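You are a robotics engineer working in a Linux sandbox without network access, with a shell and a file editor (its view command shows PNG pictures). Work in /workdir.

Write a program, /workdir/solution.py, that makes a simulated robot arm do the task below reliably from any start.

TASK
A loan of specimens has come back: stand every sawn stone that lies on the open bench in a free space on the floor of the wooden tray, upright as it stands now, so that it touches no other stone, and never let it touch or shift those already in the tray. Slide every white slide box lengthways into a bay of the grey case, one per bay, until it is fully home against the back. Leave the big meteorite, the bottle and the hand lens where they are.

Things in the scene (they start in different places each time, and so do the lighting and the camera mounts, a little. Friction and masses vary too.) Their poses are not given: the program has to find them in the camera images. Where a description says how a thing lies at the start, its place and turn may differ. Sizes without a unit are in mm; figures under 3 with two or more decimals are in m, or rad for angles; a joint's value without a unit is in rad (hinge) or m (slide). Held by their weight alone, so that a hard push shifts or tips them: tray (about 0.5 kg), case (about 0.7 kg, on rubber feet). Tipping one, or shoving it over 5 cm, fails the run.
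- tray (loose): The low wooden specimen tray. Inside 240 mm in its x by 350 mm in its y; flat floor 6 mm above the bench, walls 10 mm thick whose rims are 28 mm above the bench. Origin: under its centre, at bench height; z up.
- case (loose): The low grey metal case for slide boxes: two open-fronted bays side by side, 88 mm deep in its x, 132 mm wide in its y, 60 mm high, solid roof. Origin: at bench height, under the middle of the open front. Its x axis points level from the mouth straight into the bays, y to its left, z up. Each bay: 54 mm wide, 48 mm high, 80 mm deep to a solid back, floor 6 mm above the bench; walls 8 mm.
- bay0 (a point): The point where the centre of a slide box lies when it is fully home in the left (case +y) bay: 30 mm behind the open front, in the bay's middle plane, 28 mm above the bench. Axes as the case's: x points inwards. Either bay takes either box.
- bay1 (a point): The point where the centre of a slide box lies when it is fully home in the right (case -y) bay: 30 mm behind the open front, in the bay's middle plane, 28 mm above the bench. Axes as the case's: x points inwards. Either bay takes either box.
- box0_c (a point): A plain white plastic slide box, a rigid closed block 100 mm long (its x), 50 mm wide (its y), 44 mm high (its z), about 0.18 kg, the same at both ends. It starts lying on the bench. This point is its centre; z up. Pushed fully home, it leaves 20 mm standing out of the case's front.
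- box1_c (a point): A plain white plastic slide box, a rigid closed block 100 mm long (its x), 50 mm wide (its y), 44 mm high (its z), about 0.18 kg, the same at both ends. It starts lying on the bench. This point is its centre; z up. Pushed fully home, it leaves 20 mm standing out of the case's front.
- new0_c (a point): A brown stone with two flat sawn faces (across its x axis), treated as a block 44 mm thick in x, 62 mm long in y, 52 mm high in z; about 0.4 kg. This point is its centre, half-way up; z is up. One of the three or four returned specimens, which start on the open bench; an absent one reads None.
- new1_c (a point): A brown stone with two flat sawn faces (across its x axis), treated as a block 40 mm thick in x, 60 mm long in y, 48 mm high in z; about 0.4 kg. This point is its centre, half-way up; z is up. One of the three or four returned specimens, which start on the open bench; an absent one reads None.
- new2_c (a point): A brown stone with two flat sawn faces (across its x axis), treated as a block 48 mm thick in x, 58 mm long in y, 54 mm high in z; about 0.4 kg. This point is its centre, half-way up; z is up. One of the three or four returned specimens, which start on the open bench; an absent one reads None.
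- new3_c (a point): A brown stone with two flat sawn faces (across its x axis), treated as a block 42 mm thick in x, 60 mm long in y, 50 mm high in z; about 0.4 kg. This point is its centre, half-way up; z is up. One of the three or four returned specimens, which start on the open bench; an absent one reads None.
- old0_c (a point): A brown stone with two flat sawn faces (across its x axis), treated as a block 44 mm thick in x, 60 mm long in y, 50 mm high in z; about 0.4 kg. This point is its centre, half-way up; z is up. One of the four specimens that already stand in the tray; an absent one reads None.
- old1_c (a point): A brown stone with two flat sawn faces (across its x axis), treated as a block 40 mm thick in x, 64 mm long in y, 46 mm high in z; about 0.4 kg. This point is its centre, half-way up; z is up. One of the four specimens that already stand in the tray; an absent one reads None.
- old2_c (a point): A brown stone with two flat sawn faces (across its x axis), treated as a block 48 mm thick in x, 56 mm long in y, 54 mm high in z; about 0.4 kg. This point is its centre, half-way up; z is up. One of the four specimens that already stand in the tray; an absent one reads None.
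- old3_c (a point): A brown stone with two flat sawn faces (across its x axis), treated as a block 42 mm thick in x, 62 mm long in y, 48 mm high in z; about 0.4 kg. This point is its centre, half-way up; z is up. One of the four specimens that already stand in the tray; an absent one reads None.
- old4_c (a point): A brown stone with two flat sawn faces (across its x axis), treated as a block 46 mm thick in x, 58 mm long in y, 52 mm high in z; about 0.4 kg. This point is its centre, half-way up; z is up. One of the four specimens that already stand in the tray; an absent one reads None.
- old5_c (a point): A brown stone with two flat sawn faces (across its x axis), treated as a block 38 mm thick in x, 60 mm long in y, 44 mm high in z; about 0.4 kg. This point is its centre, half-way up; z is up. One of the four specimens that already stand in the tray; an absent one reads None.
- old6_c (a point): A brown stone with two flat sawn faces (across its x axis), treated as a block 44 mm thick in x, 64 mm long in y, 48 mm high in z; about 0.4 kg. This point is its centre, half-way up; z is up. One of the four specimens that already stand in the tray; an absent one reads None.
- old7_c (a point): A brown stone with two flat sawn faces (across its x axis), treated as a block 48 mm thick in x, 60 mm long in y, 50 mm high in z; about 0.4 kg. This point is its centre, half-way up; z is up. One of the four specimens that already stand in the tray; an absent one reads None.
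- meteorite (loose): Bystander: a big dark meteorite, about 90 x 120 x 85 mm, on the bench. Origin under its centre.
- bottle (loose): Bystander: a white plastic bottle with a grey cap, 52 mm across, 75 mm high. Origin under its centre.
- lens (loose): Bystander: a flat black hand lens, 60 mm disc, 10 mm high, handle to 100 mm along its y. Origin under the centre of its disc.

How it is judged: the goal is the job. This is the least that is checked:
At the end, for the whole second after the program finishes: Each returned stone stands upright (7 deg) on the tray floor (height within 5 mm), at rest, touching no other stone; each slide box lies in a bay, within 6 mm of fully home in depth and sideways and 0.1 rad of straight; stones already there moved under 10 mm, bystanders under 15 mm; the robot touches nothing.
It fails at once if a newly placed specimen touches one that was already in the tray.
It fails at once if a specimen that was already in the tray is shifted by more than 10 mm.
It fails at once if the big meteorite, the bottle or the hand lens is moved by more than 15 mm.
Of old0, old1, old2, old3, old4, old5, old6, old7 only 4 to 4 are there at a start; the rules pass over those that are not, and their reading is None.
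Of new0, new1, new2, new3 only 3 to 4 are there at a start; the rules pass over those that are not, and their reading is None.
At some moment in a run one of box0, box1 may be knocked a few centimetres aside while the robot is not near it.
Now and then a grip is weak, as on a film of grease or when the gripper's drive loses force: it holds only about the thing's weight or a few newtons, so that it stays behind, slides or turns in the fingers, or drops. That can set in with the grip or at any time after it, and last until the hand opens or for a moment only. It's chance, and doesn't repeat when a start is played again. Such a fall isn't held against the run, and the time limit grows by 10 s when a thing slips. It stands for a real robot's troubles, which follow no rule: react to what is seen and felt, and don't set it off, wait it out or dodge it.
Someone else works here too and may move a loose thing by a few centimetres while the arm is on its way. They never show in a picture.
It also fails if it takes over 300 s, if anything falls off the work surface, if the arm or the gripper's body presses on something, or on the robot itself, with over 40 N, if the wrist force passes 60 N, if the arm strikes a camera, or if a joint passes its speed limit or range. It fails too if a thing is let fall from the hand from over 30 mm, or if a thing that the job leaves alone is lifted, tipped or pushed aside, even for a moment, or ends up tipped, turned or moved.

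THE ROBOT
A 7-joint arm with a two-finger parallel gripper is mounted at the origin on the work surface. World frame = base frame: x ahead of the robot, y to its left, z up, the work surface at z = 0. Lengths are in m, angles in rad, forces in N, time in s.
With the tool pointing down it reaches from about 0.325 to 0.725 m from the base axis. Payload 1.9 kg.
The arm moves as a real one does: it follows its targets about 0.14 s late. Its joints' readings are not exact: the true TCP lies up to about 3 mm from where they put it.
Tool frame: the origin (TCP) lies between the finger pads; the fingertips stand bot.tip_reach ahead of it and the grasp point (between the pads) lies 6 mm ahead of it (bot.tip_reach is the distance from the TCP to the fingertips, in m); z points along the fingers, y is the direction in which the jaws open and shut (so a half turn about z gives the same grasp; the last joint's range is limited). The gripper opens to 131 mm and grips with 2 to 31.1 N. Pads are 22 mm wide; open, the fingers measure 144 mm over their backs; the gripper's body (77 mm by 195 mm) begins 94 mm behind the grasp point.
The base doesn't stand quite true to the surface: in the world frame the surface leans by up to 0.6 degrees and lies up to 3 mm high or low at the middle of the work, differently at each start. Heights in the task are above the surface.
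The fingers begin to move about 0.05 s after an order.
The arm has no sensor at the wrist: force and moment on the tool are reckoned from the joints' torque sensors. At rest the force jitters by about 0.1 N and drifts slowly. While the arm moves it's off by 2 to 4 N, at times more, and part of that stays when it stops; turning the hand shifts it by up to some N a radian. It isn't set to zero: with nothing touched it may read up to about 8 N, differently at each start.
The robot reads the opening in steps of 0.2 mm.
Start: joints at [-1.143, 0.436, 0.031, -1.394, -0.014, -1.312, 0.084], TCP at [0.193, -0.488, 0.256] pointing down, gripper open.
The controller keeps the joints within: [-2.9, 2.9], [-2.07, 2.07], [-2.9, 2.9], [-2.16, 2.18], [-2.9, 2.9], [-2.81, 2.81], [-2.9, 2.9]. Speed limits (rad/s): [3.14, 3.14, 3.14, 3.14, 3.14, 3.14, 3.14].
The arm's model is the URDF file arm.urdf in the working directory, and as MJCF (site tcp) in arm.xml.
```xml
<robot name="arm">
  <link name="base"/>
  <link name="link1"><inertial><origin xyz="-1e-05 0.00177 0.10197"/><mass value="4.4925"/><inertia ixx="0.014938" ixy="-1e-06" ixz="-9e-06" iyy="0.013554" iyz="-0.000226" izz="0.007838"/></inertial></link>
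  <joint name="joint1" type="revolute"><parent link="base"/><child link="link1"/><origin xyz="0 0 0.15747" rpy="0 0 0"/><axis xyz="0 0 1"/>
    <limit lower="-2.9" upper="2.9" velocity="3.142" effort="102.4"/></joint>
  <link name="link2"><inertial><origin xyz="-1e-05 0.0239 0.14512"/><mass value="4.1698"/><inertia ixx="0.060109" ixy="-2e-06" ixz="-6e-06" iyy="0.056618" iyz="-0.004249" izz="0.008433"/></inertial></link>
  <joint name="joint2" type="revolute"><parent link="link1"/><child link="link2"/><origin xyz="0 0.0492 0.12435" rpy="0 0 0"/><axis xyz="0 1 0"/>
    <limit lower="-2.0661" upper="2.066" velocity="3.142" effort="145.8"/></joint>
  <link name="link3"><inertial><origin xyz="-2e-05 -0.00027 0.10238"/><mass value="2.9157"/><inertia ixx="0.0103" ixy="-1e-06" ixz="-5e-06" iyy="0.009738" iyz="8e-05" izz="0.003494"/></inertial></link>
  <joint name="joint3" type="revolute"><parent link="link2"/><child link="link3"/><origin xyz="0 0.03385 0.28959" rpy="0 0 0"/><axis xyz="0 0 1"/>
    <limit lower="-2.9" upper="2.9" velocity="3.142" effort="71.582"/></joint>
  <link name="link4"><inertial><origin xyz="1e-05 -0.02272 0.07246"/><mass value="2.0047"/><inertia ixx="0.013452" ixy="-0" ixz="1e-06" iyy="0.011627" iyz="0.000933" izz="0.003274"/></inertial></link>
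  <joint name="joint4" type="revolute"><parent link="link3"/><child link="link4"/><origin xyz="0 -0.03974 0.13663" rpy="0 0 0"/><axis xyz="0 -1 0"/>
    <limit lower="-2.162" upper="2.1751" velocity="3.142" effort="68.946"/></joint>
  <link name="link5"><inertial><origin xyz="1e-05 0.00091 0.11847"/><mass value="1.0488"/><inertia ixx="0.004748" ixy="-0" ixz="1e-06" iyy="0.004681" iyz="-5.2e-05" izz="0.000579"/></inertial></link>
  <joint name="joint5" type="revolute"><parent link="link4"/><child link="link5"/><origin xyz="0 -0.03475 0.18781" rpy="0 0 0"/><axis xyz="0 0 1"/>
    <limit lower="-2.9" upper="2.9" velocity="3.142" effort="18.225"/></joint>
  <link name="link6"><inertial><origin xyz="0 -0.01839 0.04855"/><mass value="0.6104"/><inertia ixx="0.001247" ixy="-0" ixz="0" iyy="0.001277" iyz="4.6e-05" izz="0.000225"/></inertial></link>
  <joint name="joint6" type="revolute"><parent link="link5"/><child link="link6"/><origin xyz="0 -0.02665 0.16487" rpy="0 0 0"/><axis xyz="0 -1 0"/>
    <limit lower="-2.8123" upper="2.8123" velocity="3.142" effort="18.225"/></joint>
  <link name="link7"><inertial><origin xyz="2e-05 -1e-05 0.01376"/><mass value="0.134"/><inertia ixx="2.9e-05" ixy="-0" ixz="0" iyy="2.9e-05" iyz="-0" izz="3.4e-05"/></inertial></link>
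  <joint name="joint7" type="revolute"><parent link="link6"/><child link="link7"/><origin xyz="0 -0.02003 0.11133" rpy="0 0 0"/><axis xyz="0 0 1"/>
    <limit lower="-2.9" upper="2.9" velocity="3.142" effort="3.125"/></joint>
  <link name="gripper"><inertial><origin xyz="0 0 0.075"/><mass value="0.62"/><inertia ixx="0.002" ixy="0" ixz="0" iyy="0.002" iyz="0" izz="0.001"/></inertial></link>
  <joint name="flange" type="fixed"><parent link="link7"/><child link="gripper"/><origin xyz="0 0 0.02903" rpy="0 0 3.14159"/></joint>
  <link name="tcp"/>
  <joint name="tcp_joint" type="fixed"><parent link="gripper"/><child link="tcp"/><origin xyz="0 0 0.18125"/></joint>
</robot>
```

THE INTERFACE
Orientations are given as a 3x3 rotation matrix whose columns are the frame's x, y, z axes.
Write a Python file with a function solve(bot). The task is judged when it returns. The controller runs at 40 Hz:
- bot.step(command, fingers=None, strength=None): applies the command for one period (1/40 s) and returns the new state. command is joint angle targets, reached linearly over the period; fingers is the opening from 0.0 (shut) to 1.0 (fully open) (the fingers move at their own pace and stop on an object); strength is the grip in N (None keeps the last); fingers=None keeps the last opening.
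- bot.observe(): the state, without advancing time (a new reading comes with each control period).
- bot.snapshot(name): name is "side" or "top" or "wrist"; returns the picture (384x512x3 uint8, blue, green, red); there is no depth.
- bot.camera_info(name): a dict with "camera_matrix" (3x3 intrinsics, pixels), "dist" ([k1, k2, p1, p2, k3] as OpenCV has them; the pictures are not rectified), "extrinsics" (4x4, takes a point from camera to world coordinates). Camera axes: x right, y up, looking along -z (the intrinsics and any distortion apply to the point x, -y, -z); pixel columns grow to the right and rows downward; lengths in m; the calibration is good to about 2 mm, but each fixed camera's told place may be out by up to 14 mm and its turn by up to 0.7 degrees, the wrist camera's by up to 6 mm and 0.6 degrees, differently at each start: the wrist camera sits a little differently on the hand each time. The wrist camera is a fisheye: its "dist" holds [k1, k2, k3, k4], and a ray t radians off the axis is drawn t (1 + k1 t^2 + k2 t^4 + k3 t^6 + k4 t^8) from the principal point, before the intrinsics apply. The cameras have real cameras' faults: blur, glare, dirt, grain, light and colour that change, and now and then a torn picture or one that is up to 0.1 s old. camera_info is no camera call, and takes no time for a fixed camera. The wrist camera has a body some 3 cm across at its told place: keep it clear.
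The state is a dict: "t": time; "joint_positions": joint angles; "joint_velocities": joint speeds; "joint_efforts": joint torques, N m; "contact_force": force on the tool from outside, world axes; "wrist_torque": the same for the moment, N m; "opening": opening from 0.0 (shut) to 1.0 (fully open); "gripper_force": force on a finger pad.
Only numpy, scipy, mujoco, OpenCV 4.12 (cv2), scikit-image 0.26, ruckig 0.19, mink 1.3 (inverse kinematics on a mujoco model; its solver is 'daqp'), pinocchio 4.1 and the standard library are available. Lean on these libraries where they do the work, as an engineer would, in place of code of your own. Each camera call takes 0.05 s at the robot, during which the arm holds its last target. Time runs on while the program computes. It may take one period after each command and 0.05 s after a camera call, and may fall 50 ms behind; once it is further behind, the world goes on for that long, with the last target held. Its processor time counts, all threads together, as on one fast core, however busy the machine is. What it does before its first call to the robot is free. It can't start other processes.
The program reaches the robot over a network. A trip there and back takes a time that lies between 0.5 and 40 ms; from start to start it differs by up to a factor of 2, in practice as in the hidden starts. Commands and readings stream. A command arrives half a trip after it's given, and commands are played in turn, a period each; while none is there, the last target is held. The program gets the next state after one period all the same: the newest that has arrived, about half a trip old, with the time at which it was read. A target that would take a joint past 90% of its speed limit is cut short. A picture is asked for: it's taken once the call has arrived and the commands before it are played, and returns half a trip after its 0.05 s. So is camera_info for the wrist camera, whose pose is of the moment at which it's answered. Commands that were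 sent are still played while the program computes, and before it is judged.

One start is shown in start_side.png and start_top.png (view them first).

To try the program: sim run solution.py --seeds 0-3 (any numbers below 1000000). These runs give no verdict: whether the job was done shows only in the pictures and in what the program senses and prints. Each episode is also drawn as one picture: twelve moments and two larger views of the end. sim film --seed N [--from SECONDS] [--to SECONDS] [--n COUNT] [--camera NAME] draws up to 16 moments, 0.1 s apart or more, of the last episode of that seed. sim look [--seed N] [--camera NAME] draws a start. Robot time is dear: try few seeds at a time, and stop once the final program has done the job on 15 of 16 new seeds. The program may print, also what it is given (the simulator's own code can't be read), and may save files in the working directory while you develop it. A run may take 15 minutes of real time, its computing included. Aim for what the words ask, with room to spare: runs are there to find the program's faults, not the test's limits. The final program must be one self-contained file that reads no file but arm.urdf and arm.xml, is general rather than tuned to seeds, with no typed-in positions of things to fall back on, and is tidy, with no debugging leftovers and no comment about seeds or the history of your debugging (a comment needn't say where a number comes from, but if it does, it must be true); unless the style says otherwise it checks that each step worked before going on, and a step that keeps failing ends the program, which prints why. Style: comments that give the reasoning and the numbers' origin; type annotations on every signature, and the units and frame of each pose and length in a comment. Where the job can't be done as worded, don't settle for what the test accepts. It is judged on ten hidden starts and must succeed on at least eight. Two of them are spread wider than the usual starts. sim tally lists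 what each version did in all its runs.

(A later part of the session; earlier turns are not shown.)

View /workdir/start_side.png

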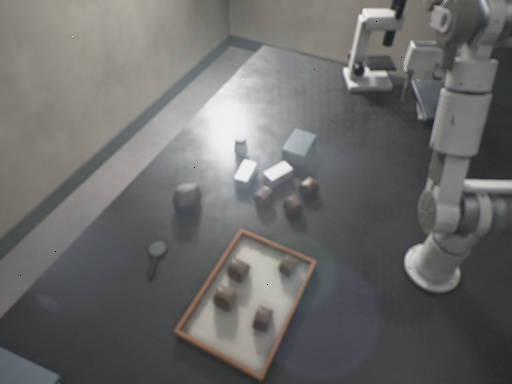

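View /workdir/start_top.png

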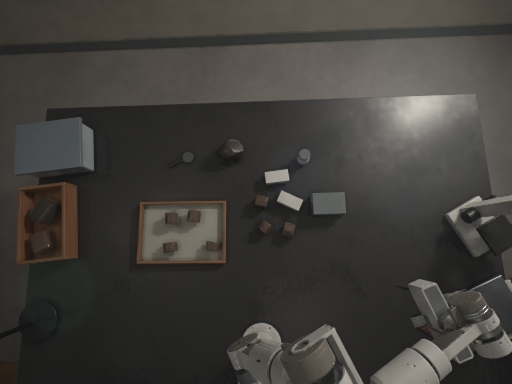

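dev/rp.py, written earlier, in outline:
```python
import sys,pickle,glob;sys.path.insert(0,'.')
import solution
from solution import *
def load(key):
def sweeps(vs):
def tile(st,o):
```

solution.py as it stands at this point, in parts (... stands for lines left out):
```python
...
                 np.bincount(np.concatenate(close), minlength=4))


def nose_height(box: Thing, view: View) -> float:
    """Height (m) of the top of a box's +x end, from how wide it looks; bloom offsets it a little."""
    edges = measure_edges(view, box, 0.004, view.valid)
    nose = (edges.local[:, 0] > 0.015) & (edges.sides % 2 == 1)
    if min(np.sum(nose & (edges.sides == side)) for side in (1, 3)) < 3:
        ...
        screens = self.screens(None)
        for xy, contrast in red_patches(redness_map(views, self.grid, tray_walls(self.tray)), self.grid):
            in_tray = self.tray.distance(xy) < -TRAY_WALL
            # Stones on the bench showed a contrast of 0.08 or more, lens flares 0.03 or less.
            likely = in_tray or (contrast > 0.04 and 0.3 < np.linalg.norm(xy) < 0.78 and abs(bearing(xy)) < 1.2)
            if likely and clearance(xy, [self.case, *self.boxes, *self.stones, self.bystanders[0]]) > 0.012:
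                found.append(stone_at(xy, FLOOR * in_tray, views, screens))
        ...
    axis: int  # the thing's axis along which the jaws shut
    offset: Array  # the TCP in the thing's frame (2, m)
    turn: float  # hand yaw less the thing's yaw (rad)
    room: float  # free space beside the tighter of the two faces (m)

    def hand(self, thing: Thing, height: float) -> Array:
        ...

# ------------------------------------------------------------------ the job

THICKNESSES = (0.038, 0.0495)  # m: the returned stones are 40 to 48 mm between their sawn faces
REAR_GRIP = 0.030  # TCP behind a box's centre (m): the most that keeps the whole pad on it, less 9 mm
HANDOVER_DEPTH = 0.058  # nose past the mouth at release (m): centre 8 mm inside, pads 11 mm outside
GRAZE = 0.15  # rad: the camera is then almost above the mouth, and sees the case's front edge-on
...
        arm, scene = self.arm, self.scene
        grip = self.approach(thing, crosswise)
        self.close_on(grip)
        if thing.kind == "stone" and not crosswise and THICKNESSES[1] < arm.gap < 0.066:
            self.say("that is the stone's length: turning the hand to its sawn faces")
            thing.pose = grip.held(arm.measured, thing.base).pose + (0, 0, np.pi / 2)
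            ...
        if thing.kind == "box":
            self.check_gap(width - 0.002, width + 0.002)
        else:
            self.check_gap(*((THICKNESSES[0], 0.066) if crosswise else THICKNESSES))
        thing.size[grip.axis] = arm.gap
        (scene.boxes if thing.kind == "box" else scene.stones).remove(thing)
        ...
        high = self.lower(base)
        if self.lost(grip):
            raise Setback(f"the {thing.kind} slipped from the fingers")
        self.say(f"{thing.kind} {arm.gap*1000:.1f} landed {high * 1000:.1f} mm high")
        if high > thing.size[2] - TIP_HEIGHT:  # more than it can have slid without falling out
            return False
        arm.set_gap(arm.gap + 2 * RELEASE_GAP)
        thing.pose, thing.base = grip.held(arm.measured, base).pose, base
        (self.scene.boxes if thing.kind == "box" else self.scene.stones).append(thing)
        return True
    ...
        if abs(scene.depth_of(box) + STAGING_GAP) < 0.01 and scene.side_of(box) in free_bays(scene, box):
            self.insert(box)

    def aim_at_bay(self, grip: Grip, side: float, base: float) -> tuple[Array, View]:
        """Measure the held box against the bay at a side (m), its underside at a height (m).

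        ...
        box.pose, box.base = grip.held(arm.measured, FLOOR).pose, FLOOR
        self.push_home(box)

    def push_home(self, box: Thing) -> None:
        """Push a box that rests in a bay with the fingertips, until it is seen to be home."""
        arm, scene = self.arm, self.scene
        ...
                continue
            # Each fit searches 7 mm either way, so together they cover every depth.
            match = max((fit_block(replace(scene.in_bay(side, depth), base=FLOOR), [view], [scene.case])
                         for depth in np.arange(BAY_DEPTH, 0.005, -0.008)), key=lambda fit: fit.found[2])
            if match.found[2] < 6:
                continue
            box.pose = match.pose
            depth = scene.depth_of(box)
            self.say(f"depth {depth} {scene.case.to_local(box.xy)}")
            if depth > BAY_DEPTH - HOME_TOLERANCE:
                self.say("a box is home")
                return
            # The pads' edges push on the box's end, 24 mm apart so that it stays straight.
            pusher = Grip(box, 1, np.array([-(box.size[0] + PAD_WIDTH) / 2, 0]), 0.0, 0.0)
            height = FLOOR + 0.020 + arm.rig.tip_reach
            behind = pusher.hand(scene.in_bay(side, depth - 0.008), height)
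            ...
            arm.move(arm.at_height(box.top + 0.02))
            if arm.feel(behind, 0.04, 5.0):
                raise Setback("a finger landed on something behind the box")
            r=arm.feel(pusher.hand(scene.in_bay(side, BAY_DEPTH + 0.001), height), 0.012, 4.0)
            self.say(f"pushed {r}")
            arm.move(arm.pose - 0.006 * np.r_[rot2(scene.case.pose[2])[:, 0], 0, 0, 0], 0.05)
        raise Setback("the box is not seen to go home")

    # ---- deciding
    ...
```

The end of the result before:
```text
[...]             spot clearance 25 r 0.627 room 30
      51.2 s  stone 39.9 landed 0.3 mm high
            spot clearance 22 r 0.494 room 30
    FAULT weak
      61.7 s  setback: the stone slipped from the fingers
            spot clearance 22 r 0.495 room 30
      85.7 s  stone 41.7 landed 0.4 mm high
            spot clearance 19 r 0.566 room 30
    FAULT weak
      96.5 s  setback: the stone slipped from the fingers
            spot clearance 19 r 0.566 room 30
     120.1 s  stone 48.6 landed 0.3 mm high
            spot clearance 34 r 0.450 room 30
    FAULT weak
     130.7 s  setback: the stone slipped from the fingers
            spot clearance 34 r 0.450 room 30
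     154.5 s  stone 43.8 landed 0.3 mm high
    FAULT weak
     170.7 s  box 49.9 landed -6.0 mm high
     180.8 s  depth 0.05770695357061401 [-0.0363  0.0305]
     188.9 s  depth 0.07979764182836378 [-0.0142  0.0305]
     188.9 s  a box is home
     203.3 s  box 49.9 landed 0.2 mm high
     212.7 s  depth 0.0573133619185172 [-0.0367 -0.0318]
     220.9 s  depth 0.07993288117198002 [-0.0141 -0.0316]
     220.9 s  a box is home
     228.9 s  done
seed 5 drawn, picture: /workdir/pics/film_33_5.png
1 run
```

```bash
cd /workdir; cat > dev/t6.py <<'E'
import sys;sys.path.insert(0,'dev');from rp import *
rig,vs,sc=load(411193);ims=[]
for v in vs:
    if v.t<150 and 0.26<v.eye[2]<0.335 and v.t>18:
        im=np.clip(v.im*50/np.median(v.im),0,255).astype(np.uint8)[0:300,130:430].copy();cv2.putText(im,'%.1f'%v.t,(5,20),0,.6,(0,255,0));ims.append(im)
while len(ims)%6:ims.append(ims[0]*0)
cv2.imwrite('m.png',np.vstack([np.hstack(ims[i:i+6]) for i in range(0,len(ims),6)]))
E
python dev/t6.py; sim film --seed 5 --from 95.5 --to 97.1 --n 12 --camera side
```

View /workdir/m.png

```text
picture: /workdir/pics/part_0_5.png
```

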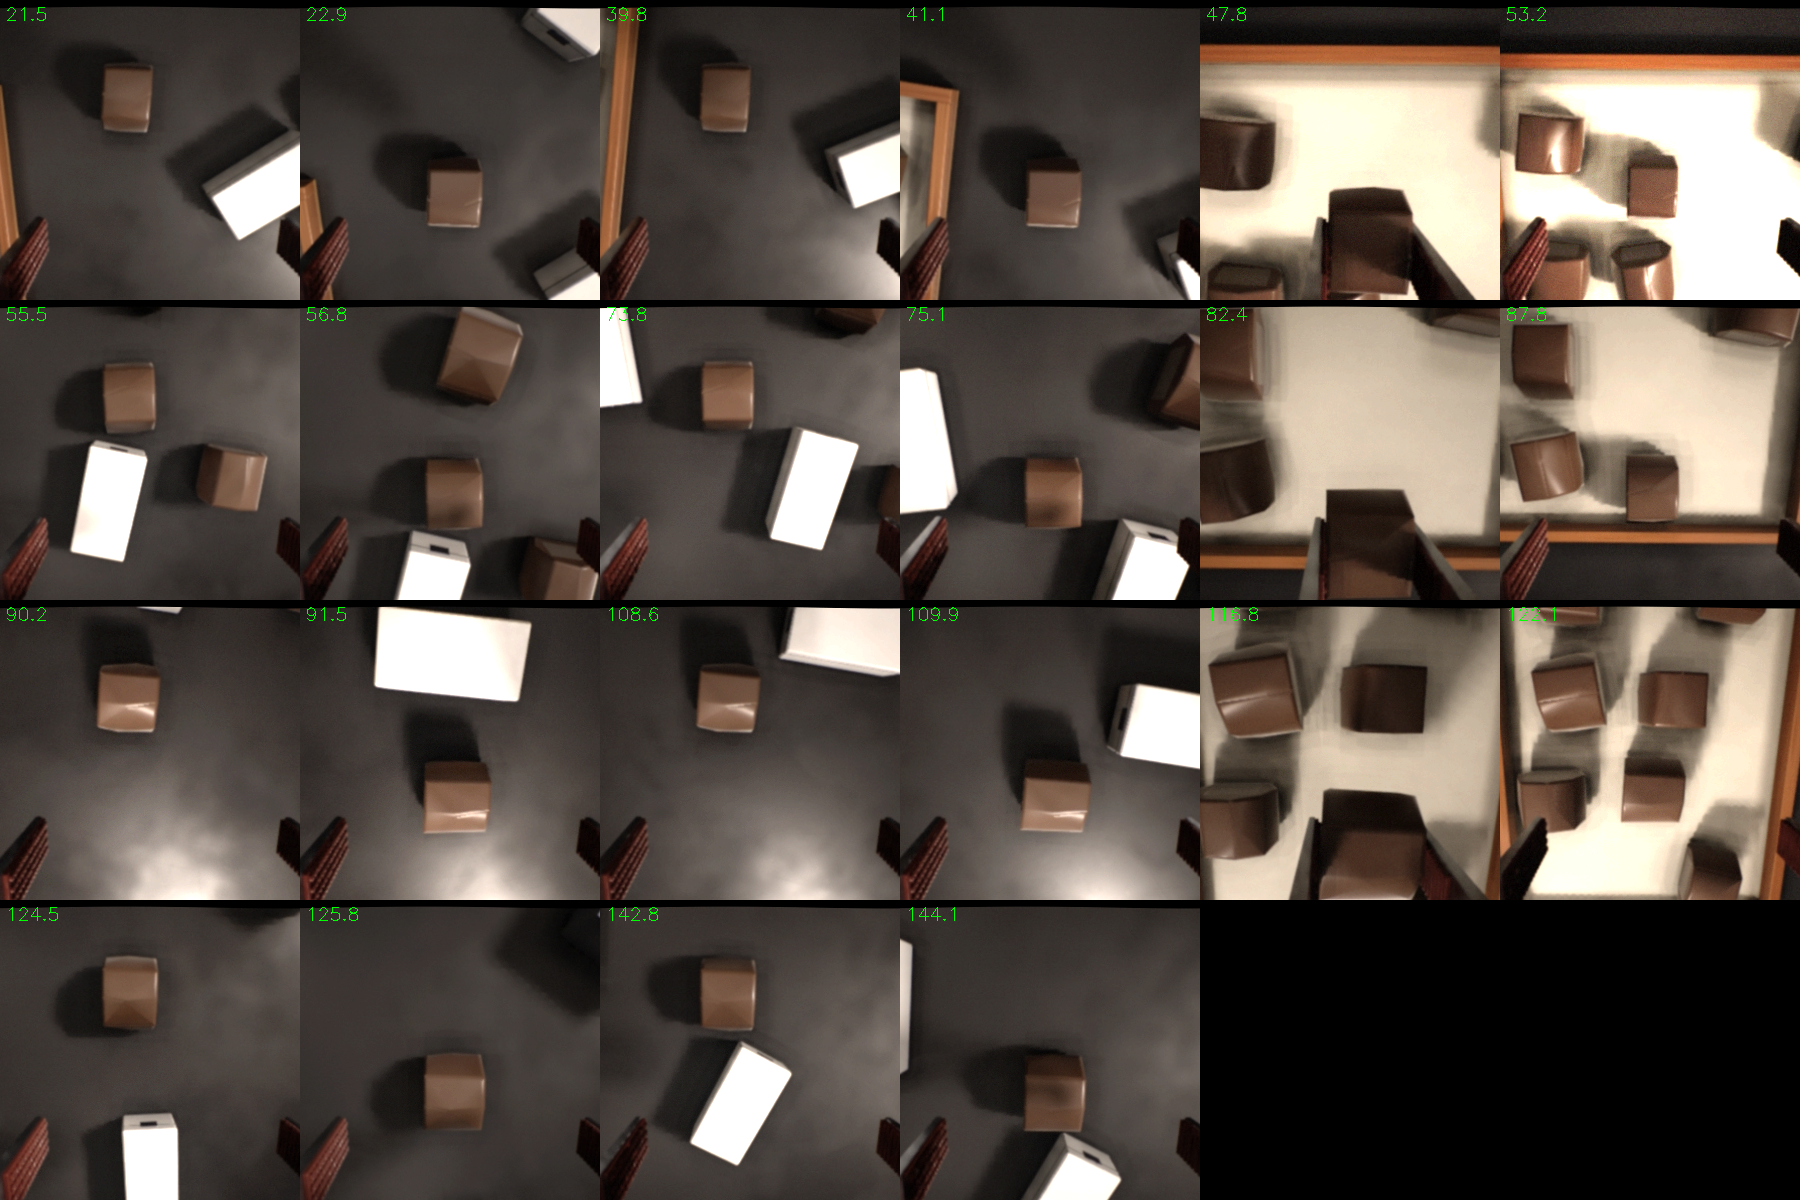

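```bash
cd /workdir; python - <<'E'
s=open('solution.py').read()
def rep(a,b,n=1):
    global s
    assert s.count(a)>=1,a
    s=s.replace(a,b)
def between(a,b,new):
    global s
    i=s.index(a);j=s.index(b,i);s=s[:i]+new+s[j:]
rep("def nose_height(box: Thing, view: View) -> float:","def nose_height(box: Thing, view: View, others: Sequence[Thing]) -> float:")
rep("measure_edges(view, box, 0.004, view.valid)","measure_edges(view, box, 0.004, view.without(others))")
rep("            # Stones on the bench showed a contrast of 0.08 or more, lens flares 0.03 or less.\n",
    "            # A stone on the bench has a contrast of about 0.1, most lens flares far less. The room's\n            # other clutter lies beyond the arm's reach (m) or far to its sides (rad).\n")
rep("(0.038, 0.0495)","(0.038, 0.050)")
rep("THICKNESSES[1] < arm.gap < 0.066","THICKNESSES[1] < arm.gap < LONGEST")
rep("(THICKNESSES[0], 0.066)","(THICKNESSES[0], LONGEST)")
rep("REAR_GRIP = 0.030  # TCP behind a box's centre (m): the most that keeps the whole pad on it, less 9 mm",
    "LONGEST = 0.066  # m: they are 58 to 62 mm long\nREAR_GRIP = 0.030  # TCP behind a box's centre (m), which leaves 9 mm of box behind the pads\nRISE = FLOOR + 0.002  # of a box going in (m): the bay's floor plus half of the 4 mm of headroom\nSTANDOFF, ENTRY = 0.006, 0.010  # nose before the mouth when lined up, and past it when checked (m)")
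rep('''        self.say(f"{thing.kind} {arm.gap*1000:.1f} landed {high * 1000:.1f} mm high")
''','')
rep('''        arm.set_gap(arm.gap + 2 * RELEASE_GAP)
''','''        if high > 0.003:
            self.say(f"the {thing.kind} had slid {high * 1000:.0f} mm in the fingers")
        arm.set_gap(arm.gap + 2 * RELEASE_GAP)
''')
between("    def aim_at_bay(","    def push_home",'''    def aim_at_bay(self, grip: Grip, side: float, view: View, base: float) -> Array:
        """The hand pose that lines the held box up with the bay at a side (m), STANDOFF before it.

        Box and case are measured in one view, so that errors of arm and camera cancel. The box's
        underside is at a height (m), and the grip is corrected to how it is seen to be held.
        """
        arm, scene = self.arm, self.scene
        hand = arm.measured
        held = grip.held(hand, base)
        box = fit_block(held, [view], [scene.case], GRAZE)
        if box.found[1::2].min() < 4:
            raise Setback("the box is not seen between the fingers")
        held.pose = box.pose
        grip.offset, grip.turn = held.to_local(hand[:2]), hand[3] - held.pose[2]
        # This close, only a short piece of the case's flanks shows. It refines the sideways place
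        # if it agrees with the view from before the box was set down; otherwise that one stands.
        case = fit_block(scene.case, [view], scene.screens(scene.case), yaw_spread=0.002)
        if case.found.sum() >= 3 and np.linalg.norm(case.pose[:2] - scene.case.xy) < 0.003:
            scene.shift(scene.case, case.pose)
        # The arm stops a little off its command, so the change is added to the command.
        return arm.pose + (grip.hand(scene.in_bay(side, -STANDOFF), hand[2]) - hand) * (1, 1, 0, 1, 0)

    def nose_below_hand(self, grip: Grip, view: View, base: float) -> float:
        """How far (m) the held box's nose is below the TCP, its underside nominally at a height (m)."""
        hand = self.arm.measured
        return hand[2] - nose_height(grip.held(hand, base), view, [self.scene.case])

    def line_up(self, grip: Grip, side: float, height: float, nose: float) -> None:
        """Bring the held box in line with the bay at a side (m), with the TCP at a height (m).

        The nose must stay as far below the TCP (m) as it was on the bench.
        """
        arm = self.arm
        for _ in range(5):
            view = arm.look()
            goal = self.aim_at_bay(grip, side, view, RISE)
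            if self.nose_below_hand(grip, view, RISE) - nose > 0.002:
                raise Setback("the box sags in the grip")
            goal[2] += height - arm.measured[2]
            error = goal - arm.pose
            aside = error[:2] @ rot2(self.scene.case.pose[2])[:, 1]
            arm.move(goal, 0.04)
            # Each limit is about a third of the 2 mm of play, the yaw's over the bay's depth.
            if max(abs(aside), abs(error[2]), abs(error[3]) * BAY_DEPTH) < 0.0007:
                return
        raise Setback("the box cannot be lined up with the bay")

    def enter(self, grip: Grip, nose: float) -> None:
        """Put the lined-up box just into the mouth, and check that it has not caught on the case.

        The nose was a distance (m) below the TCP on the bench.
        """
        arm, scene = self.arm, self.scene
        blocked = arm.feel(self.towards_case(STANDOFF + ENTRY), 0.012, 4.0)
        view = arm.look()
        case = fit_block(scene.case, [view], [], GRAZE, yaw_spread=0.002)
        shoved = case.found[2] < 3 or np.linalg.norm(case.pose[:2] - scene.case.xy) > 0.003
        # In a weak grip the nose sinks 2 mm onto the bay's floor, or 8 mm onto the bench before it.
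        if blocked or shoved or self.nose_below_hand(grip, view, RISE) - nose > 0.005:
            raise Setback("the box caught on the case's mouth")

    def towards_case(self, distance: float) -> Array:
        """The present hand pose, advanced by a distance (m) along the bays."""
        return self.arm.pose + np.r_[distance * rot2(self.scene.case.pose[2])[:, 0], 0, 0, 0]

    def insert(self, box: Thing) -> None:
        """Slide a box that lies between the open fingers into the bay ahead of it."""
        arm, scene = self.arm, self.scene
        side = scene.side_of(box)
        box.pose[2] = scene.case.pose[2] + wrap(box.pose[2] - scene.case.pose[2], np.pi)
        grip = Grip(box, 1, np.array([-REAR_GRIP, 0]), 0.0)
        on_bench = grip.hand(box, TIP_HEIGHT + arm.rig.tip_reach)
        arm.move(on_bench)
        arm.wait(0.2)
        arm.set_gap(0.0)
        self.check_gap(box.size[1] - 0.002, box.size[1] + 0.002)
        view = arm.look()
        self.aim_at_bay(grip, side, view, 0.0)
        nose = self.nose_below_hand(grip, view, 0.0)
        # Taken from the bench just here, the box needs only a known rise, whatever the bench's lean.
        height = arm.measured[2] + RISE
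        raised = on_bench + (0, 0, RISE, 0, 0)
        arm.move(raised, 0.03)
        try:
            self.line_up(grip, side, height, nose)
            raised = self.towards_case(STANDOFF - STAGING_GAP)
            self.enter(grip, nose)
        except Setback:
            arm.move(raised, 0.04)
            arm.move(raised - (0, 0, RISE, 0, 0), 0.03)
            raise
        arm.feel(self.towards_case(HANDOVER_DEPTH - ENTRY), 0.03, 5.0)  # if this stops short, the push goes on
        arm.move(arm.pose - (0, 0, 0.0015, 0, 0), 0.02)  # almost onto the bay's floor
        # The other box may be only 8 mm from this one's flank, 1.5 mm more than a finger is thick.
        arm.set_gap(box.size[1] + 0.003)
        box.pose, box.base = grip.held(arm.measured, FLOOR).pose, FLOOR
        self.push_home(box)

''')
rep("    room: float  # free","    room: float = 0.0  # free")
rep('''            self.say(f"depth {depth} {scene.case.to_local(box.xy)}")
''','')
rep('''self.say("a box is home")''','''self.say(f"a box is home, {depth * 1000:.1f} mm deep")''')
rep("/ 2, 0]), 0.0, 0.0)","/ 2, 0]), 0.0)")
between("            r=arm.feel(pusher","        raise Setback(\"the box is not seen to go","""            # It stops on feeling the back, or 1 mm beyond, before the case can be shoved any further.
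            arm.feel(pusher.hand(scene.in_bay(side, BAY_DEPTH + 0.001), height), 0.012, 4.0)
            arm.move(self.towards_case(-0.006), 0.05)
""")
rep("np.arange(BAY_DEPTH, 0.005, -0.008)","np.arange(BAY_DEPTH, ENTRY, -0.008)")
open('solution.py','w').write(s)
E
awk 'length>120{print FILENAME": "FNR}' solution.py; sed -n '/^# -* what lies where/,$p' solution.py
```

```text
solution.py: 1069
solution.py: 1260
# ------------------------------------------------------------------ what lies where


class Scene:
    """Everything on the bench, as last seen."""

    def __init__(self, rig: Rig, views: Sequence[View]) -> None:
        """Find everything in the first sweep's views, and calibrate the rig with them."""
        self.stones: list[Thing] = []
        self.boxes: list[Thing] = []
        self.ghosts: list[Array] = []  # places (m) where a close look found no stone after all
        self.missing: set[Thing] = set()  # blocks that were plainly not in their place when last looked at
        self.grid = Grid((0.5, 0.0), 0.7)  # all that the arm can reach ahead of it, and a margin
        trays = find_blocks("tray", views, self.grid, 1, [])
        cases = find_blocks("case", views, self.grid, 1, trays)
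        if not trays or not cases:
            raise Impossible("the tray or the case cannot be seen")
        self.tray, self.case = trays[0], cases[0]
        # The roof looks the same both ways; only a mouth on the robot's side can be served.
        outward = bearing(self.case.xy) / 2
        self.case.pose[2] = outward + wrap(self.case.pose[2] - outward, np.pi)
        self.bystanders = [find_meteorite(redness_map(views, self.grid, []), self.grid, [self.tray, self.case])]
        self.boxes = find_blocks("box", views, self.grid, 2, [self.tray, self.case, *self.bystanders])

    @property
    def in_tray(self) -> list[Thing]:
        """The stones in the tray."""
        return [stone for stone in self.stones if stone.base > 0]

    def things(self, but: Thing | None = None) -> list[Thing]:
        """All that can be bumped into, except one thing."""
        every = [*tray_walls(self.tray), self.case, *self.boxes, *self.stones, *self.bystanders]
        return [thing for thing in every if thing is not but]

    def screens(self, thing: Thing | None, held: Thing | None = None) -> list[Thing]:
        """What may hide a thing's edges, or be taken for them."""
        skipped = BYSTANDERS + (("wall",) if thing is self.tray else ())
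        screens = self.things(thing)
        if thing is self.case:
            # Nothing on the bench is taller than its roof, but a box that stands out of a bay
            # is as bright as the roof. Only that part counts; the rest lies under the roof.
            screens = [replace(self.in_bay(self.side_of(box), 0.002), size=box.size + (0, 0.004, 0.016))
                       for box in self.boxes if box.base > 0]
        return [t for t in [*screens, *([held] if held else [])] if t.kind not in skipped]

    def shift(self, thing: Thing, pose: Array) -> None:
        """Give a thing a new pose (m, m, rad); what is in the tray or the case goes with it."""
        cargo = self.stones if thing is self.tray else self.boxes if thing is self.case else []
        jumped = np.linalg.norm(pose[:2] - thing.xy) > 0.004
        for rider in (t for t in cargo if t.base > 0 and (jumped or thing is self.case)):
            turn = pose[2] - thing.pose[2]
            rider.pose = np.append(rot2(pose[2]) @ thing.to_local(rider.xy) + pose[:2], rider.pose[2] + turn)
            rider.outlines = []
        thing.pose = pose

    def track_block(self, thing: Thing, views: Sequence[View], held: Thing | None = None) -> bool:
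        """Update the tray, the case or a box, searching nearby if it has moved; True if it is seen."""
        screens = self.screens(thing, held)
        match = fit_block(thing, views, screens)
        if match.refuted and thing.base == 0:
            grid = Grid(thing.xy, 0.08 + np.linalg.norm(thing.size[:2]) / 2)
            rivals = [t for t in (self.case, *self.boxes) if t is not thing]
            for guess in find_blocks(thing.kind, views, grid, 1, rivals):
                guess.pose[2] = thing.pose[2] + wrap(guess.pose[2] - thing.pose[2], np.pi)
                match = fit_block(guess, views, screens)
        if match.refuted:
            self.missing.add(thing)
        # Both flanks of a box will do: its ends may be hidden by a neighbour that touches them.
        if match.refuted or not (match.complete or match.found[1::2].min() >= 12):
            return False
        self.shift(thing, match.pose)
        thing.bloom = match.bloom
        self.missing.discard(thing)
        return True

    def track_stone(self, stone: Thing, view: View, held: Thing | None = None) -> bool:
        """Add a view's outline to a stone, searching nearby if it has moved; True if it is seen."""
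        screens = self.screens(stone, held)
        outline = trace_stone(view, stone, screens)
        if outline is None:
            return False
        # Glare off the tray's floor washes the colour out, so less is asked of a stone in there,
        # and one spoilt view is no proof that it has moved.
        if outline.support(stone) > (0.35 if stone.base > 0 else 0.5):
            stone.outlines = [*stone.outlines[-3:], outline]
            return True
        if stone.base > 0:
            return False
        grid = Grid(stone.xy, 0.13)
        for xy, _ in red_patches(redness_map([view], grid, [t for t in screens if t.kind != "stone"]), grid):
            if np.linalg.norm(xy - stone.xy) < 0.08 and clearance(xy, screens) > 0.012:
                moved, support = stone_at(xy, stone.base, [view], screens)
                if support > 0.6:
                    stone.pose, stone.size, stone.outlines = moved.pose, moved.size, moved.outlines
                    return True
        return False

    def refresh(self, view: View, held: Thing | None = None) -> list[Thing]:
        """Update all that a view shows, and return those things."""
        seen = [t for t in (self.tray, self.case, *self.boxes) if self.track_block(t, [view], held)]
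        return seen + [stone for stone in self.stones if self.track_stone(stone, view, held)]

    def take_stock(self, views: Sequence[View]) -> None:
        """Find the loose boxes and stones anew in a sweep's views."""
        for thing in (self.tray, self.case):
            self.track_block(thing, views)
        self.boxes = [box for box in self.boxes if box.base > 0]
        if len(self.boxes) < 2:
            self.boxes += find_blocks("box", views, self.grid, 2 - len(self.boxes),
                                      [self.tray, self.case, *self.boxes, self.bystanders[0]])
        # A stone known to be in the tray is never forgotten, even if these views miss it.
        self.stones = self.in_tray
        for box in self.boxes:
            self.track_block(box, views)
        found = []
        screens = self.screens(None)
        for xy, contrast in red_patches(redness_map(views, self.grid, tray_walls(self.tray)), self.grid):
            in_tray = self.tray.distance(xy) < -TRAY_WALL
            # A stone on the bench has a contrast of about 0.1, most lens flares far less. The room's
            # other clutter lies beyond the arm's reach (m) or far to its sides (rad).
            likely = in_tray or (contrast > 0.04 and 0.3 < np.linalg.norm(xy) < 0.78 and abs(bearing(xy)) < 1.2)
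            if likely and clearance(xy, [self.case, *self.boxes, *self.stones, self.bystanders[0]]) > 0.012:
                found.append(stone_at(xy, FLOOR * in_tray, views, screens))
        for stone, support in sorted(found, key=lambda pair: -pair[1]):
            haunted = any(np.linalg.norm(stone.xy - ghost) < 0.025 for ghost in self.ghosts)
            # In the tray a doubtful stone is safer kept, as it is only ever avoided.
            needed = 0.45 if stone.base > 0 else 0.75 if haunted else 0.55
            if support > needed and clearance(stone.xy, [self.case, *self.boxes, *self.stones]) > 0.012:
                self.stones.append(stone)

    def find_small_bystanders(self, views: Sequence[View]) -> None:
        """Add the lens (glass 48 mm across) and the bottle (cap 42 mm; both measured in pictures)."""
        for kind, radius in (("lens", 0.024), ("bottle", 0.021)):
            taken = [self.tray, *self.things()]
            taken = [replace(t, size=np.array(SIZES["bottle"])) if t.kind == "lens" else t for t in taken]
            self.bystanders.append(find_disc(kind, radius, views, self.grid, taken))

    def in_bay(self, side: float, depth: float) -> Thing:
        """A box in line with the bay at a side (m, case y), its nose a depth (m) past the mouth."""
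        along = depth - (self.case.size[0] + SIZES["box"][0]) / 2
        return make("box", self.case.to_bench((along, side)), self.case.pose[2])

    def depth_of(self, box: Thing) -> float:
        """How far (m) a box's nose is past the case's mouth."""
        return self.case.to_local(box.xy)[0] + (self.case.size[0] + box.size[0]) / 2

    def side_of(self, box: Thing) -> float:
        """The side (m, case y) of the bay that a box is nearest to."""
        return min(BAY_SIDES, key=lambda side: abs(self.case.to_local(box.xy)[1] - side))


# ------------------------------------------------------------------ moving the arm

PERIOD = 0.025  # s
FULL_GRIP = 31.0  # N


NEAREST = 0.335  # m from the base axis: the task's least reach plus a margin


def easy_reach(height: Any) -> tuple[Array, Array]:
    """Range of distances (m) from the base axis for a downward TCP at a height (m), joint 3 at zero."""
    # From arm.xml: the wrist is then 40 mm higher above the shoulder than the TCP is above the
    # bench, and between 0.373 m (elbow at its limit) and 0.779 m (straight) from the shoulder.
    rise = np.asarray(height) + 0.04
    return np.sqrt(np.maximum(0.392 ** 2 - rise ** 2, 0.3 ** 2)), np.sqrt(0.768 ** 2 - rise ** 2)


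class Arm:
    """Motion of the hand along lines and paths.

    A hand pose is (x, y, z, yaw, tilt): the TCP in the bench frame (m), the heading of the tool's
    x axis, which is the camera's side, and the outward swing of the fingers from straight down (rad).
    """

    def __init__(self, bot: Any) -> None:
        self.bot = bot
        self.state: dict[str, Any] = bot.observe()
        self.joints = np.array(self.state["joint_positions"])  # last command (rad)
        self.rig = Rig(bot.camera_info("wrist"), self.joints, bot.tip_reach)
        self.rig.model.jnt_range[:] *= 0.985  # stay off the limits
        self.solver = mink.Configuration(self.rig.model)
        self.goal_task = mink.FrameTask("tcp", "site", position_cost=1.0, orientation_cost=0.5)
        # Joint 3 at zero removes the redundancy, so that the arm's errors repeat from visit to visit.
        # The pull is weak, since close to the base the arm has to give it up.
        self.posture = mink.PostureTask(self.rig.model, cost=np.array([0, 0, 0.005, 0, 0, 0, 0]))
        self.posture.set_target(np.zeros(7))
        self.pose = self.measured  # last commanded hand pose
        self.opening = 1.0  # last commanded, as a share of the full opening

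    @property
    def gap(self) -> float:
        """Measured distance between the pads (m)."""
        return self.state["opening"] * MAX_OPENING

    @property
    def measured(self) -> Array:
        """The hand pose by the joint readings, its yaw within half a turn of radial."""
        tool = self.rig.tool(np.array(self.state["joint_positions"]))
        radial = bearing(tool[:2, 3])
        return np.array([*tool[:3, 3], radial + wrap(bearing(tool[:2, 0]) - radial), np.arcsin(tool[2, 0])])

    def steer(self, pose: Array) -> None:
        """Command a hand pose close to the last one."""
        tool = np.eye(4)
        tool[:3, :3] = Rotation.from_euler("ZYX", (pose[3], -pose[4], np.pi)).as_matrix()
        tool[:3, 3] = pose[:3]
        self.goal_task.set_target(mink.SE3.from_matrix(self.rig.bench @ tool))
        self.solver.update(self.joints + self.rig.zeros)
        for _ in range(3):
            step = mink.solve_ik(self.solver, [self.goal_task, self.posture], 1.0, "daqp", damping=2e-6)
            self.solver.integrate_inplace(step, 1.0)
        joints = self.solver.q - self.rig.zeros
        # A step that would pass 70 % of the speed limit is spread over more periods.
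        count = 1 + int(np.abs(joints - self.joints).max() / (2.2 * PERIOD))
        for target in np.linspace(self.joints, joints, count + 1)[1:]:
            self.state = self.bot.step(target, self.opening, FULL_GRIP)
        self.joints, self.pose = joints, pose

    def wait(self, seconds: float) -> None:
        """Hold still."""
        for _ in range(round(seconds / PERIOD)):
            self.state = self.bot.step(self.joints, self.opening, FULL_GRIP)

    def follow(self, path: Array, speed: float, push: float, stop: Callable[[], bool] | None = None) -> bool:
        """Move through hand poses (N x 5) at up to a speed (m/s) and an acceleration (m/s^2).

        Returns False if the stop condition cut the move short.
        """
        path = np.vstack([self.pose, path])
        strides = np.diff(path, axis=0)
        # Path length counts a radian of turn as 0.2 m, which caps the hand's spin at 2 rad/s.
        marks = np.r_[0, np.cumsum(np.maximum(np.linalg.norm(strides[:, :3], axis=1),
                                              0.2 * np.abs(strides[:, 3:]).max(axis=1)) + 1e-7)]
        order, course = ruckig.InputParameter(1), ruckig.Trajectory(1)
        order.target_position, order.max_velocity = [marks[-1]], [speed]
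        order.max_acceleration, order.max_jerk = [push], [10 * push]
        ruckig.Ruckig(1).calculate(order, course)
        for time in np.arange(PERIOD, course.duration + PERIOD, PERIOD):
            done = course.at_time(min(time, course.duration))[0][0]
            self.steer(np.array([np.interp(done, marks, column) for column in path.T]))
            if stop is not None and stop():
                return False
        return True

    def move(self, goal: Array, speed: float = 0.25, stop: Callable[[], bool] | None = None) -> bool:
        """Move straight to a hand pose at up to a speed (m/s); False if stopped short."""
        return self.follow(goal[None], speed, 1.0, stop)

    def at_height(self, tips: float) -> Array:
        """The present hand pose, but with the fingertips at a height (m)."""
        return np.r_[self.pose[:2], tips + self.rig.tip_reach, self.pose[3:]]

    def travel(self, goal: Array) -> None:
        """Move the empty hand to a pose, above everything and bending the way to stay in reach."""
        clear = 0.105  # fingertip height (m): 20 mm over the meteorite, the tallest thing
        if self.pose[2] < clear + self.rig.tip_reach - 0.001:
            self.move(self.at_height(clear))
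        self.set_gap(MAX_OPENING, wait=False)  # wide fingers hide the least
        path = np.linspace(self.pose, goal, 30)[1:]
        path[:, 2] = np.maximum(path[:, 2], clear + self.rig.tip_reach)
        radius = np.linalg.norm(path[:, :2], axis=1)
        near, far = easy_reach(path[:, 2])
        swing = 0.32 * np.sin(path[:, 4])  # a tilt swings the TCP out on 0.32 m of wrist and hand
        path[:, :2] *= (np.clip(radius, near + swing, far + swing) / radius)[:, None]
< truncated lines 268-641 >
...l(floor + 0.008 * up, 0.035, 3.5, empty)
            # An early touch may be noise, and letting go would then drop the thing: it must repeat.
            if arm.feel(arm.pose - 0.005 * up if early else floor - 0.006 * up, 0.008, 2.5, empty) or not early:
                break
        return arm.measured[2] - floor[2]

    def set_down(self, grip: Grip, base: float) -> bool:
        """Stand the held thing on a surface at a height (m) and let go; False if something is under it."""
        arm, thing = self.arm, grip.thing
        high = self.lower(base)
        if self.lost(grip):
            raise Setback(f"the {thing.kind} slipped from the fingers")
        if high > thing.size[2] - TIP_HEIGHT:  # more than it can have slid without falling out
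            return False
        if high > 0.003:
            self.say(f"the {thing.kind} had slid {high * 1000:.0f} mm in the fingers")
        arm.set_gap(arm.gap + 2 * RELEASE_GAP)
        thing.pose, thing.base = grip.held(arm.measured, base).pose, base
        (self.scene.boxes if thing.kind == "box" else self.scene.stones).append(thing)
        return True

    def relocate(self, thing: Thing, choose: Callable[[Grip], Thing], crosswise: bool = False,
                 into: Thing | None = None) -> None:
        """Move a thing to the spot that a planner chooses, in or at the tray or case if one is named."""
        arm, scene = self.arm, self.scene
        grip = self.pick(thing, crosswise)
        if thing.kind == "stone":  # now it is certain that this one exists
            self.expected_stones = max(self.expected_stones, len(scene.in_tray) + 1)
        for _ in range(3):
            spot = choose(grip)
            height = self.carry(grip, spot)
            before = [t.xy.copy() for t in scene.things()]
            scene.refresh(arm.look(), grip.held(arm.measured, height))
            if into in scene.missing:
                break
            if all(np.linalg.norm(t.xy - xy) < 0.005 for t, xy in zip(scene.things(), before)):
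                if self.set_down(grip, spot.base):
                    return
                break
        self.carry(grip, thing)  # back to where it came from
        self.set_down(grip, thing.base)
        raise Setback(f"the place for the {thing.kind} is not as it was")

    def store_stone(self, stone: Thing) -> None:
        """Stand a stone in the tray and check that it is there."""
        arm, scene = self.arm, self.scene
        self.relocate(stone, lambda grip: plan_tray_spot(scene, grip), into=scene.tray)
        stone.settled = True
        arm.travel(arm.at_height(0.13))
        # If glare hides it from the first viewpoint, a second may show it. It stays on the books
        # either way, so that no other stone is put there.
        if not (scene.track_stone(stone, arm.look())
                or scene.track_stone(stone, arm.look_from(stone.xy + rot2(arm.pose[3]) @ (0, 0.06), 0.4, arm.pose[3]))):
            raise Setback("the stone is not seen where it was set down")
        self.say("a stone stands in the tray")

    def store_box(self, box: Thing) -> None:
        """Set a box down in front of a bay, take it by its rear end and slide it in."""
        arm, scene = self.arm, self.scene

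        def staging(grip: Grip) -> Thing:
            sides = free_bays(scene, box)
            if not sides:
                return plan_parking(scene, grip)
            spot = scene.in_bay(sides[0], -STAGING_GAP)
            spot.pose[2] -= grip.turn  # the camera must face the case
            return spot

        self.relocate(box, staging, into=scene.case)
        if abs(scene.depth_of(box) + STAGING_GAP) < 0.01 and scene.side_of(box) in free_bays(scene, box):
            self.insert(box)

    def aim_at_bay(self, grip: Grip, side: float, view: View, base: float) -> Array:
        """The hand pose that lines the held box up with the bay at a side (m), STANDOFF before it.

        Box and case are measured in one view, so that errors of arm and camera cancel. The box's
        underside is at a height (m), and the grip is corrected to how it is seen to be held.
        """
        arm, scene = self.arm, self.scene
        hand = arm.measured
        held = grip.held(hand, base)
        box = fit_block(held, [view], [scene.case], GRAZE)
        if box.found[1::2].min() < 4:
            raise Setback("the box is not seen between the fingers")
        held.pose = box.pose
        grip.offset, grip.turn = held.to_local(hand[:2]), hand[3] - held.pose[2]
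        # This close, only a short piece of the case's flanks shows. It refines the sideways place
        # if it agrees with the view from before the box was set down; otherwise that one stands.
        case = fit_block(scene.case, [view], scene.screens(scene.case), yaw_spread=0.002)
        if case.found.sum() >= 3 and np.linalg.norm(case.pose[:2] - scene.case.xy) < 0.003:
            scene.shift(scene.case, case.pose)
        # The arm stops a little off its command, so the change is added to the command.
        return arm.pose + (grip.hand(scene.in_bay(side, -STANDOFF), hand[2]) - hand) * (1, 1, 0, 1, 0)

    def nose_below_hand(self, grip: Grip, view: View, base: float) -> float:
        """How far (m) the held box's nose is below the TCP, its underside nominally at a height (m)."""
        hand = self.arm.measured
        return hand[2] - nose_height(grip.held(hand, base), view, [self.scene.case])

    def line_up(self, grip: Grip, side: float, height: float, nose: float) -> None:
        """Bring the held box in line with the bay at a side (m), with the TCP at a height (m).

        The nose must stay as far below the TCP (m) as it was on the bench.
        """
        arm = self.arm
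        for _ in range(5):
            view = arm.look()
            goal = self.aim_at_bay(grip, side, view, RISE)
            if self.nose_below_hand(grip, view, RISE) - nose > 0.002:
                raise Setback("the box sags in the grip")
            goal[2] += height - arm.measured[2]
            error = goal - arm.pose
            aside = error[:2] @ rot2(self.scene.case.pose[2])[:, 1]
            arm.move(goal, 0.04)
            # Each limit is about a third of the 2 mm of play, the yaw's over the bay's depth.
            if max(abs(aside), abs(error[2]), abs(error[3]) * BAY_DEPTH) < 0.0007:
                return
        raise Setback("the box cannot be lined up with the bay")

    def enter(self, grip: Grip, nose: float) -> None:
        """Put the lined-up box just into the mouth, and check that it has not caught on the case.

        The nose was a distance (m) below the TCP on the bench.
        """
        arm, scene = self.arm, self.scene
        blocked = arm.feel(self.towards_case(STANDOFF + ENTRY), 0.012, 4.0)
        view = arm.look()
        case = fit_block(scene.case, [view], [], GRAZE, yaw_spread=0.002)
        shoved = case.found[2] < 3 or np.linalg.norm(case.pose[:2] - scene.case.xy) > 0.003
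        # In a weak grip the nose sinks 2 mm onto the bay's floor, or 8 mm onto the bench before it.
        if blocked or shoved or self.nose_below_hand(grip, view, RISE) - nose > 0.005:
            raise Setback("the box caught on the case's mouth")

    def towards_case(self, distance: float) -> Array:
        """The present hand pose, advanced by a distance (m) along the bays."""
        return self.arm.pose + np.r_[distance * rot2(self.scene.case.pose[2])[:, 0], 0, 0, 0]

    def insert(self, box: Thing) -> None:
        """Slide a box that lies between the open fingers into the bay ahead of it."""
        arm, scene = self.arm, self.scene
        side = scene.side_of(box)
        box.pose[2] = scene.case.pose[2] + wrap(box.pose[2] - scene.case.pose[2], np.pi)
        grip = Grip(box, 1, np.array([-REAR_GRIP, 0]), 0.0)
        on_bench = grip.hand(box, TIP_HEIGHT + arm.rig.tip_reach)
        arm.move(on_bench)
        arm.wait(0.2)
        arm.set_gap(0.0)
        self.check_gap(box.size[1] - 0.002, box.size[1] + 0.002)
        view = arm.look()
        self.aim_at_bay(grip, side, view, 0.0)
        nose = self.nose_below_hand(grip, view, 0.0)
        # Taken from the bench just here, the box needs only a known rise, whatever the bench's lean.
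        height = arm.measured[2] + RISE
        raised = on_bench + (0, 0, RISE, 0, 0)
        arm.move(raised, 0.03)
        try:
            self.line_up(grip, side, height, nose)
            raised = self.towards_case(STANDOFF - STAGING_GAP)
            self.enter(grip, nose)
        except Setback:
            arm.move(raised, 0.04)
            arm.move(raised - (0, 0, RISE, 0, 0), 0.03)
            raise
        arm.feel(self.towards_case(HANDOVER_DEPTH - ENTRY), 0.03, 5.0)  # if this stops short, the push goes on
        arm.move(arm.pose - (0, 0, 0.0015, 0, 0), 0.02)  # almost onto the bay's floor
        # The other box may be only 8 mm from this one's flank, 1.5 mm more than a finger is thick.
        arm.set_gap(box.size[1] + 0.003)
        box.pose, box.base = grip.held(arm.measured, FLOOR).pose, FLOOR
        self.push_home(box)

    def push_home(self, box: Thing) -> None:
        """Push a box that rests in a bay with the fingertips, until it is seen to be home."""
        arm, scene = self.arm, self.scene
        side = scene.side_of(box)
        for attempt in range(4):
            # From over the roof both the case's outline and the box's end are clear; the height
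            # varies because glare depends on the viewpoint.
            view = arm.look_from(scene.case.to_bench((-0.005, side)), 0.29 + 0.015 * attempt, scene.case.pose[2])
            if not scene.track_block(scene.case, [view]):
                continue
            # Each fit searches 7 mm either way, so together they cover every depth.
            match = max((fit_block(replace(scene.in_bay(side, depth), base=FLOOR), [view], [scene.case])
                         for depth in np.arange(BAY_DEPTH, ENTRY, -0.008)), key=lambda fit: fit.found[2])
            if match.found[2] < 6:
                continue
            box.pose = match.pose
            depth = scene.depth_of(box)
            if depth > BAY_DEPTH - HOME_TOLERANCE:
                self.say(f"a box is home, {depth * 1000:.1f} mm deep")
                return
            # The pads' edges push on the box's end, 24 mm apart so that it stays straight.
            pusher = Grip(box, 1, np.array([-(box.size[0] + PAD_WIDTH) / 2, 0]), 0.0)
            height = FLOOR + 0.020 + arm.rig.tip_reach
            behind = pusher.hand(scene.in_bay(side, depth - 0.008), height)
            arm.travel(behind)
            arm.set_gap(0.024)
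            arm.move(arm.at_height(box.top + 0.02))
            if arm.feel(behind, 0.04, 5.0):
                raise Setback("a finger landed on something behind the box")
            # It stops on feeling the back, or 1 mm beyond, before the case can be shoved any further.
            arm.feel(pusher.hand(scene.in_bay(side, BAY_DEPTH + 0.001), height), 0.012, 4.0)
            arm.move(self.towards_case(-0.006), 0.05)
        raise Setback("the box is not seen to go home")

    # ---- deciding

    def next_step(self) -> Callable[[], Any] | None:
        """The most useful thing that can be done now; None if all is done as far as is known."""
        scene = self.scene
        for box in scene.boxes:
            if box.base > 0 and scene.depth_of(box) < BAY_DEPTH - HOME_TOLERANCE - 0.001:
                return lambda: self.push_home(box)
        # A stone that slipped into the tray may stay if it stands clear of everything.
        stones = [stone for stone in scene.stones if stone.base == 0 or (
            not stone.settled and clearance(stone.to_bench(rim(*stone.size[:2])), scene.things(stone)).min() < 0.002)]
        boxes = [box for box in scene.boxes if box.base == 0]
        if not stones and not boxes:
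            return None
        rooms = {thing: plan_grip(scene, thing).room for thing in stones + boxes}
        # Roomy grips come first, as each thing that goes makes room for the rest.
        for least in (LEAST_ROOM + 0.008, LEAST_ROOM):
            for stone in sorted(stones, key=lambda t: float(scene.tray.distance(t.xy))):
                if rooms[stone] >= least:
                    return lambda: self.store_stone(stone)
            for box in sorted(boxes, key=lambda t: float(scene.case.distance(t.xy))):
                if rooms[box] >= least and free_bays(scene, box):
                    return lambda: self.store_box(box)
        # Nothing can go to its place: put aside what is in the way, crosswise if need be.
        for crosswise in (False, True):
            for thing in sorted(stones + boxes, key=lambda t: float(lane(scene, 0.0).distance(t.xy))):
                in_the_way = clearance(thing.to_bench(rim(*thing.size[:2])), [
                    *scene.things(thing), *(lane(scene, side) for side in BAY_SIDES)]).min() < 0.02
                if in_the_way and plan_grip(scene, thing, crosswise).room >= LEAST_ROOM:
                    return lambda: self.relocate(thing, lambda grip: plan_parking(scene, grip), crosswise)
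        raise Setback("nothing that is left can be gripped")

    def withdraw(self) -> None:
        """Free the hand after a setback, without dropping or sweeping anything."""
        arm = self.arm
        arm.wait(0.5)  # time for empty fingers to shut
        if arm.opening == 0 and arm.gap > 0.02:  # something is still between the fingers
            if arm.pose[2] > FLOOR + TIP_HEIGHT + arm.rig.tip_reach + 0.005:
                self.lower(0.0)
            arm.set_gap(arm.gap + RELEASE_GAP)
        arm.travel(arm.pose)

    def run(self) -> None:
        """Work until a sweep shows that everything is in its place."""
        self.survey()
        scene = self.scene
        setbacks, checked = 0, False
        while self.arm.state["t"] < TIME_LIMIT:
            try:
                step = self.next_step()
                if step is not None:
                    step()
                    setbacks, checked = 0, False
                    continue
                if checked and len(scene.boxes) == 2 and len(scene.in_tray) >= self.expected_stones:
                    self.say("done")
                    return
                if checked:
                    raise Setback("a stone or a box cannot be found")
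            except Setback as setback:
                self.say(f"setback: {setback}")
                self.withdraw()
                setbacks += 1
                if setbacks > 4:
                    raise Impossible(f"five setbacks in a row, the last: {setback}") from None
            scene.take_stock(self.sweep())
            checked = True
        raise Impossible("time is up")


def solve(bot: Any) -> None:
    """Do the task, or print why it cannot be finished."""
    job = Job(bot)
    try:
        job.run()
    except Impossible as reason:
        job.withdraw()
        job.say(f"giving up: {reason}")
```

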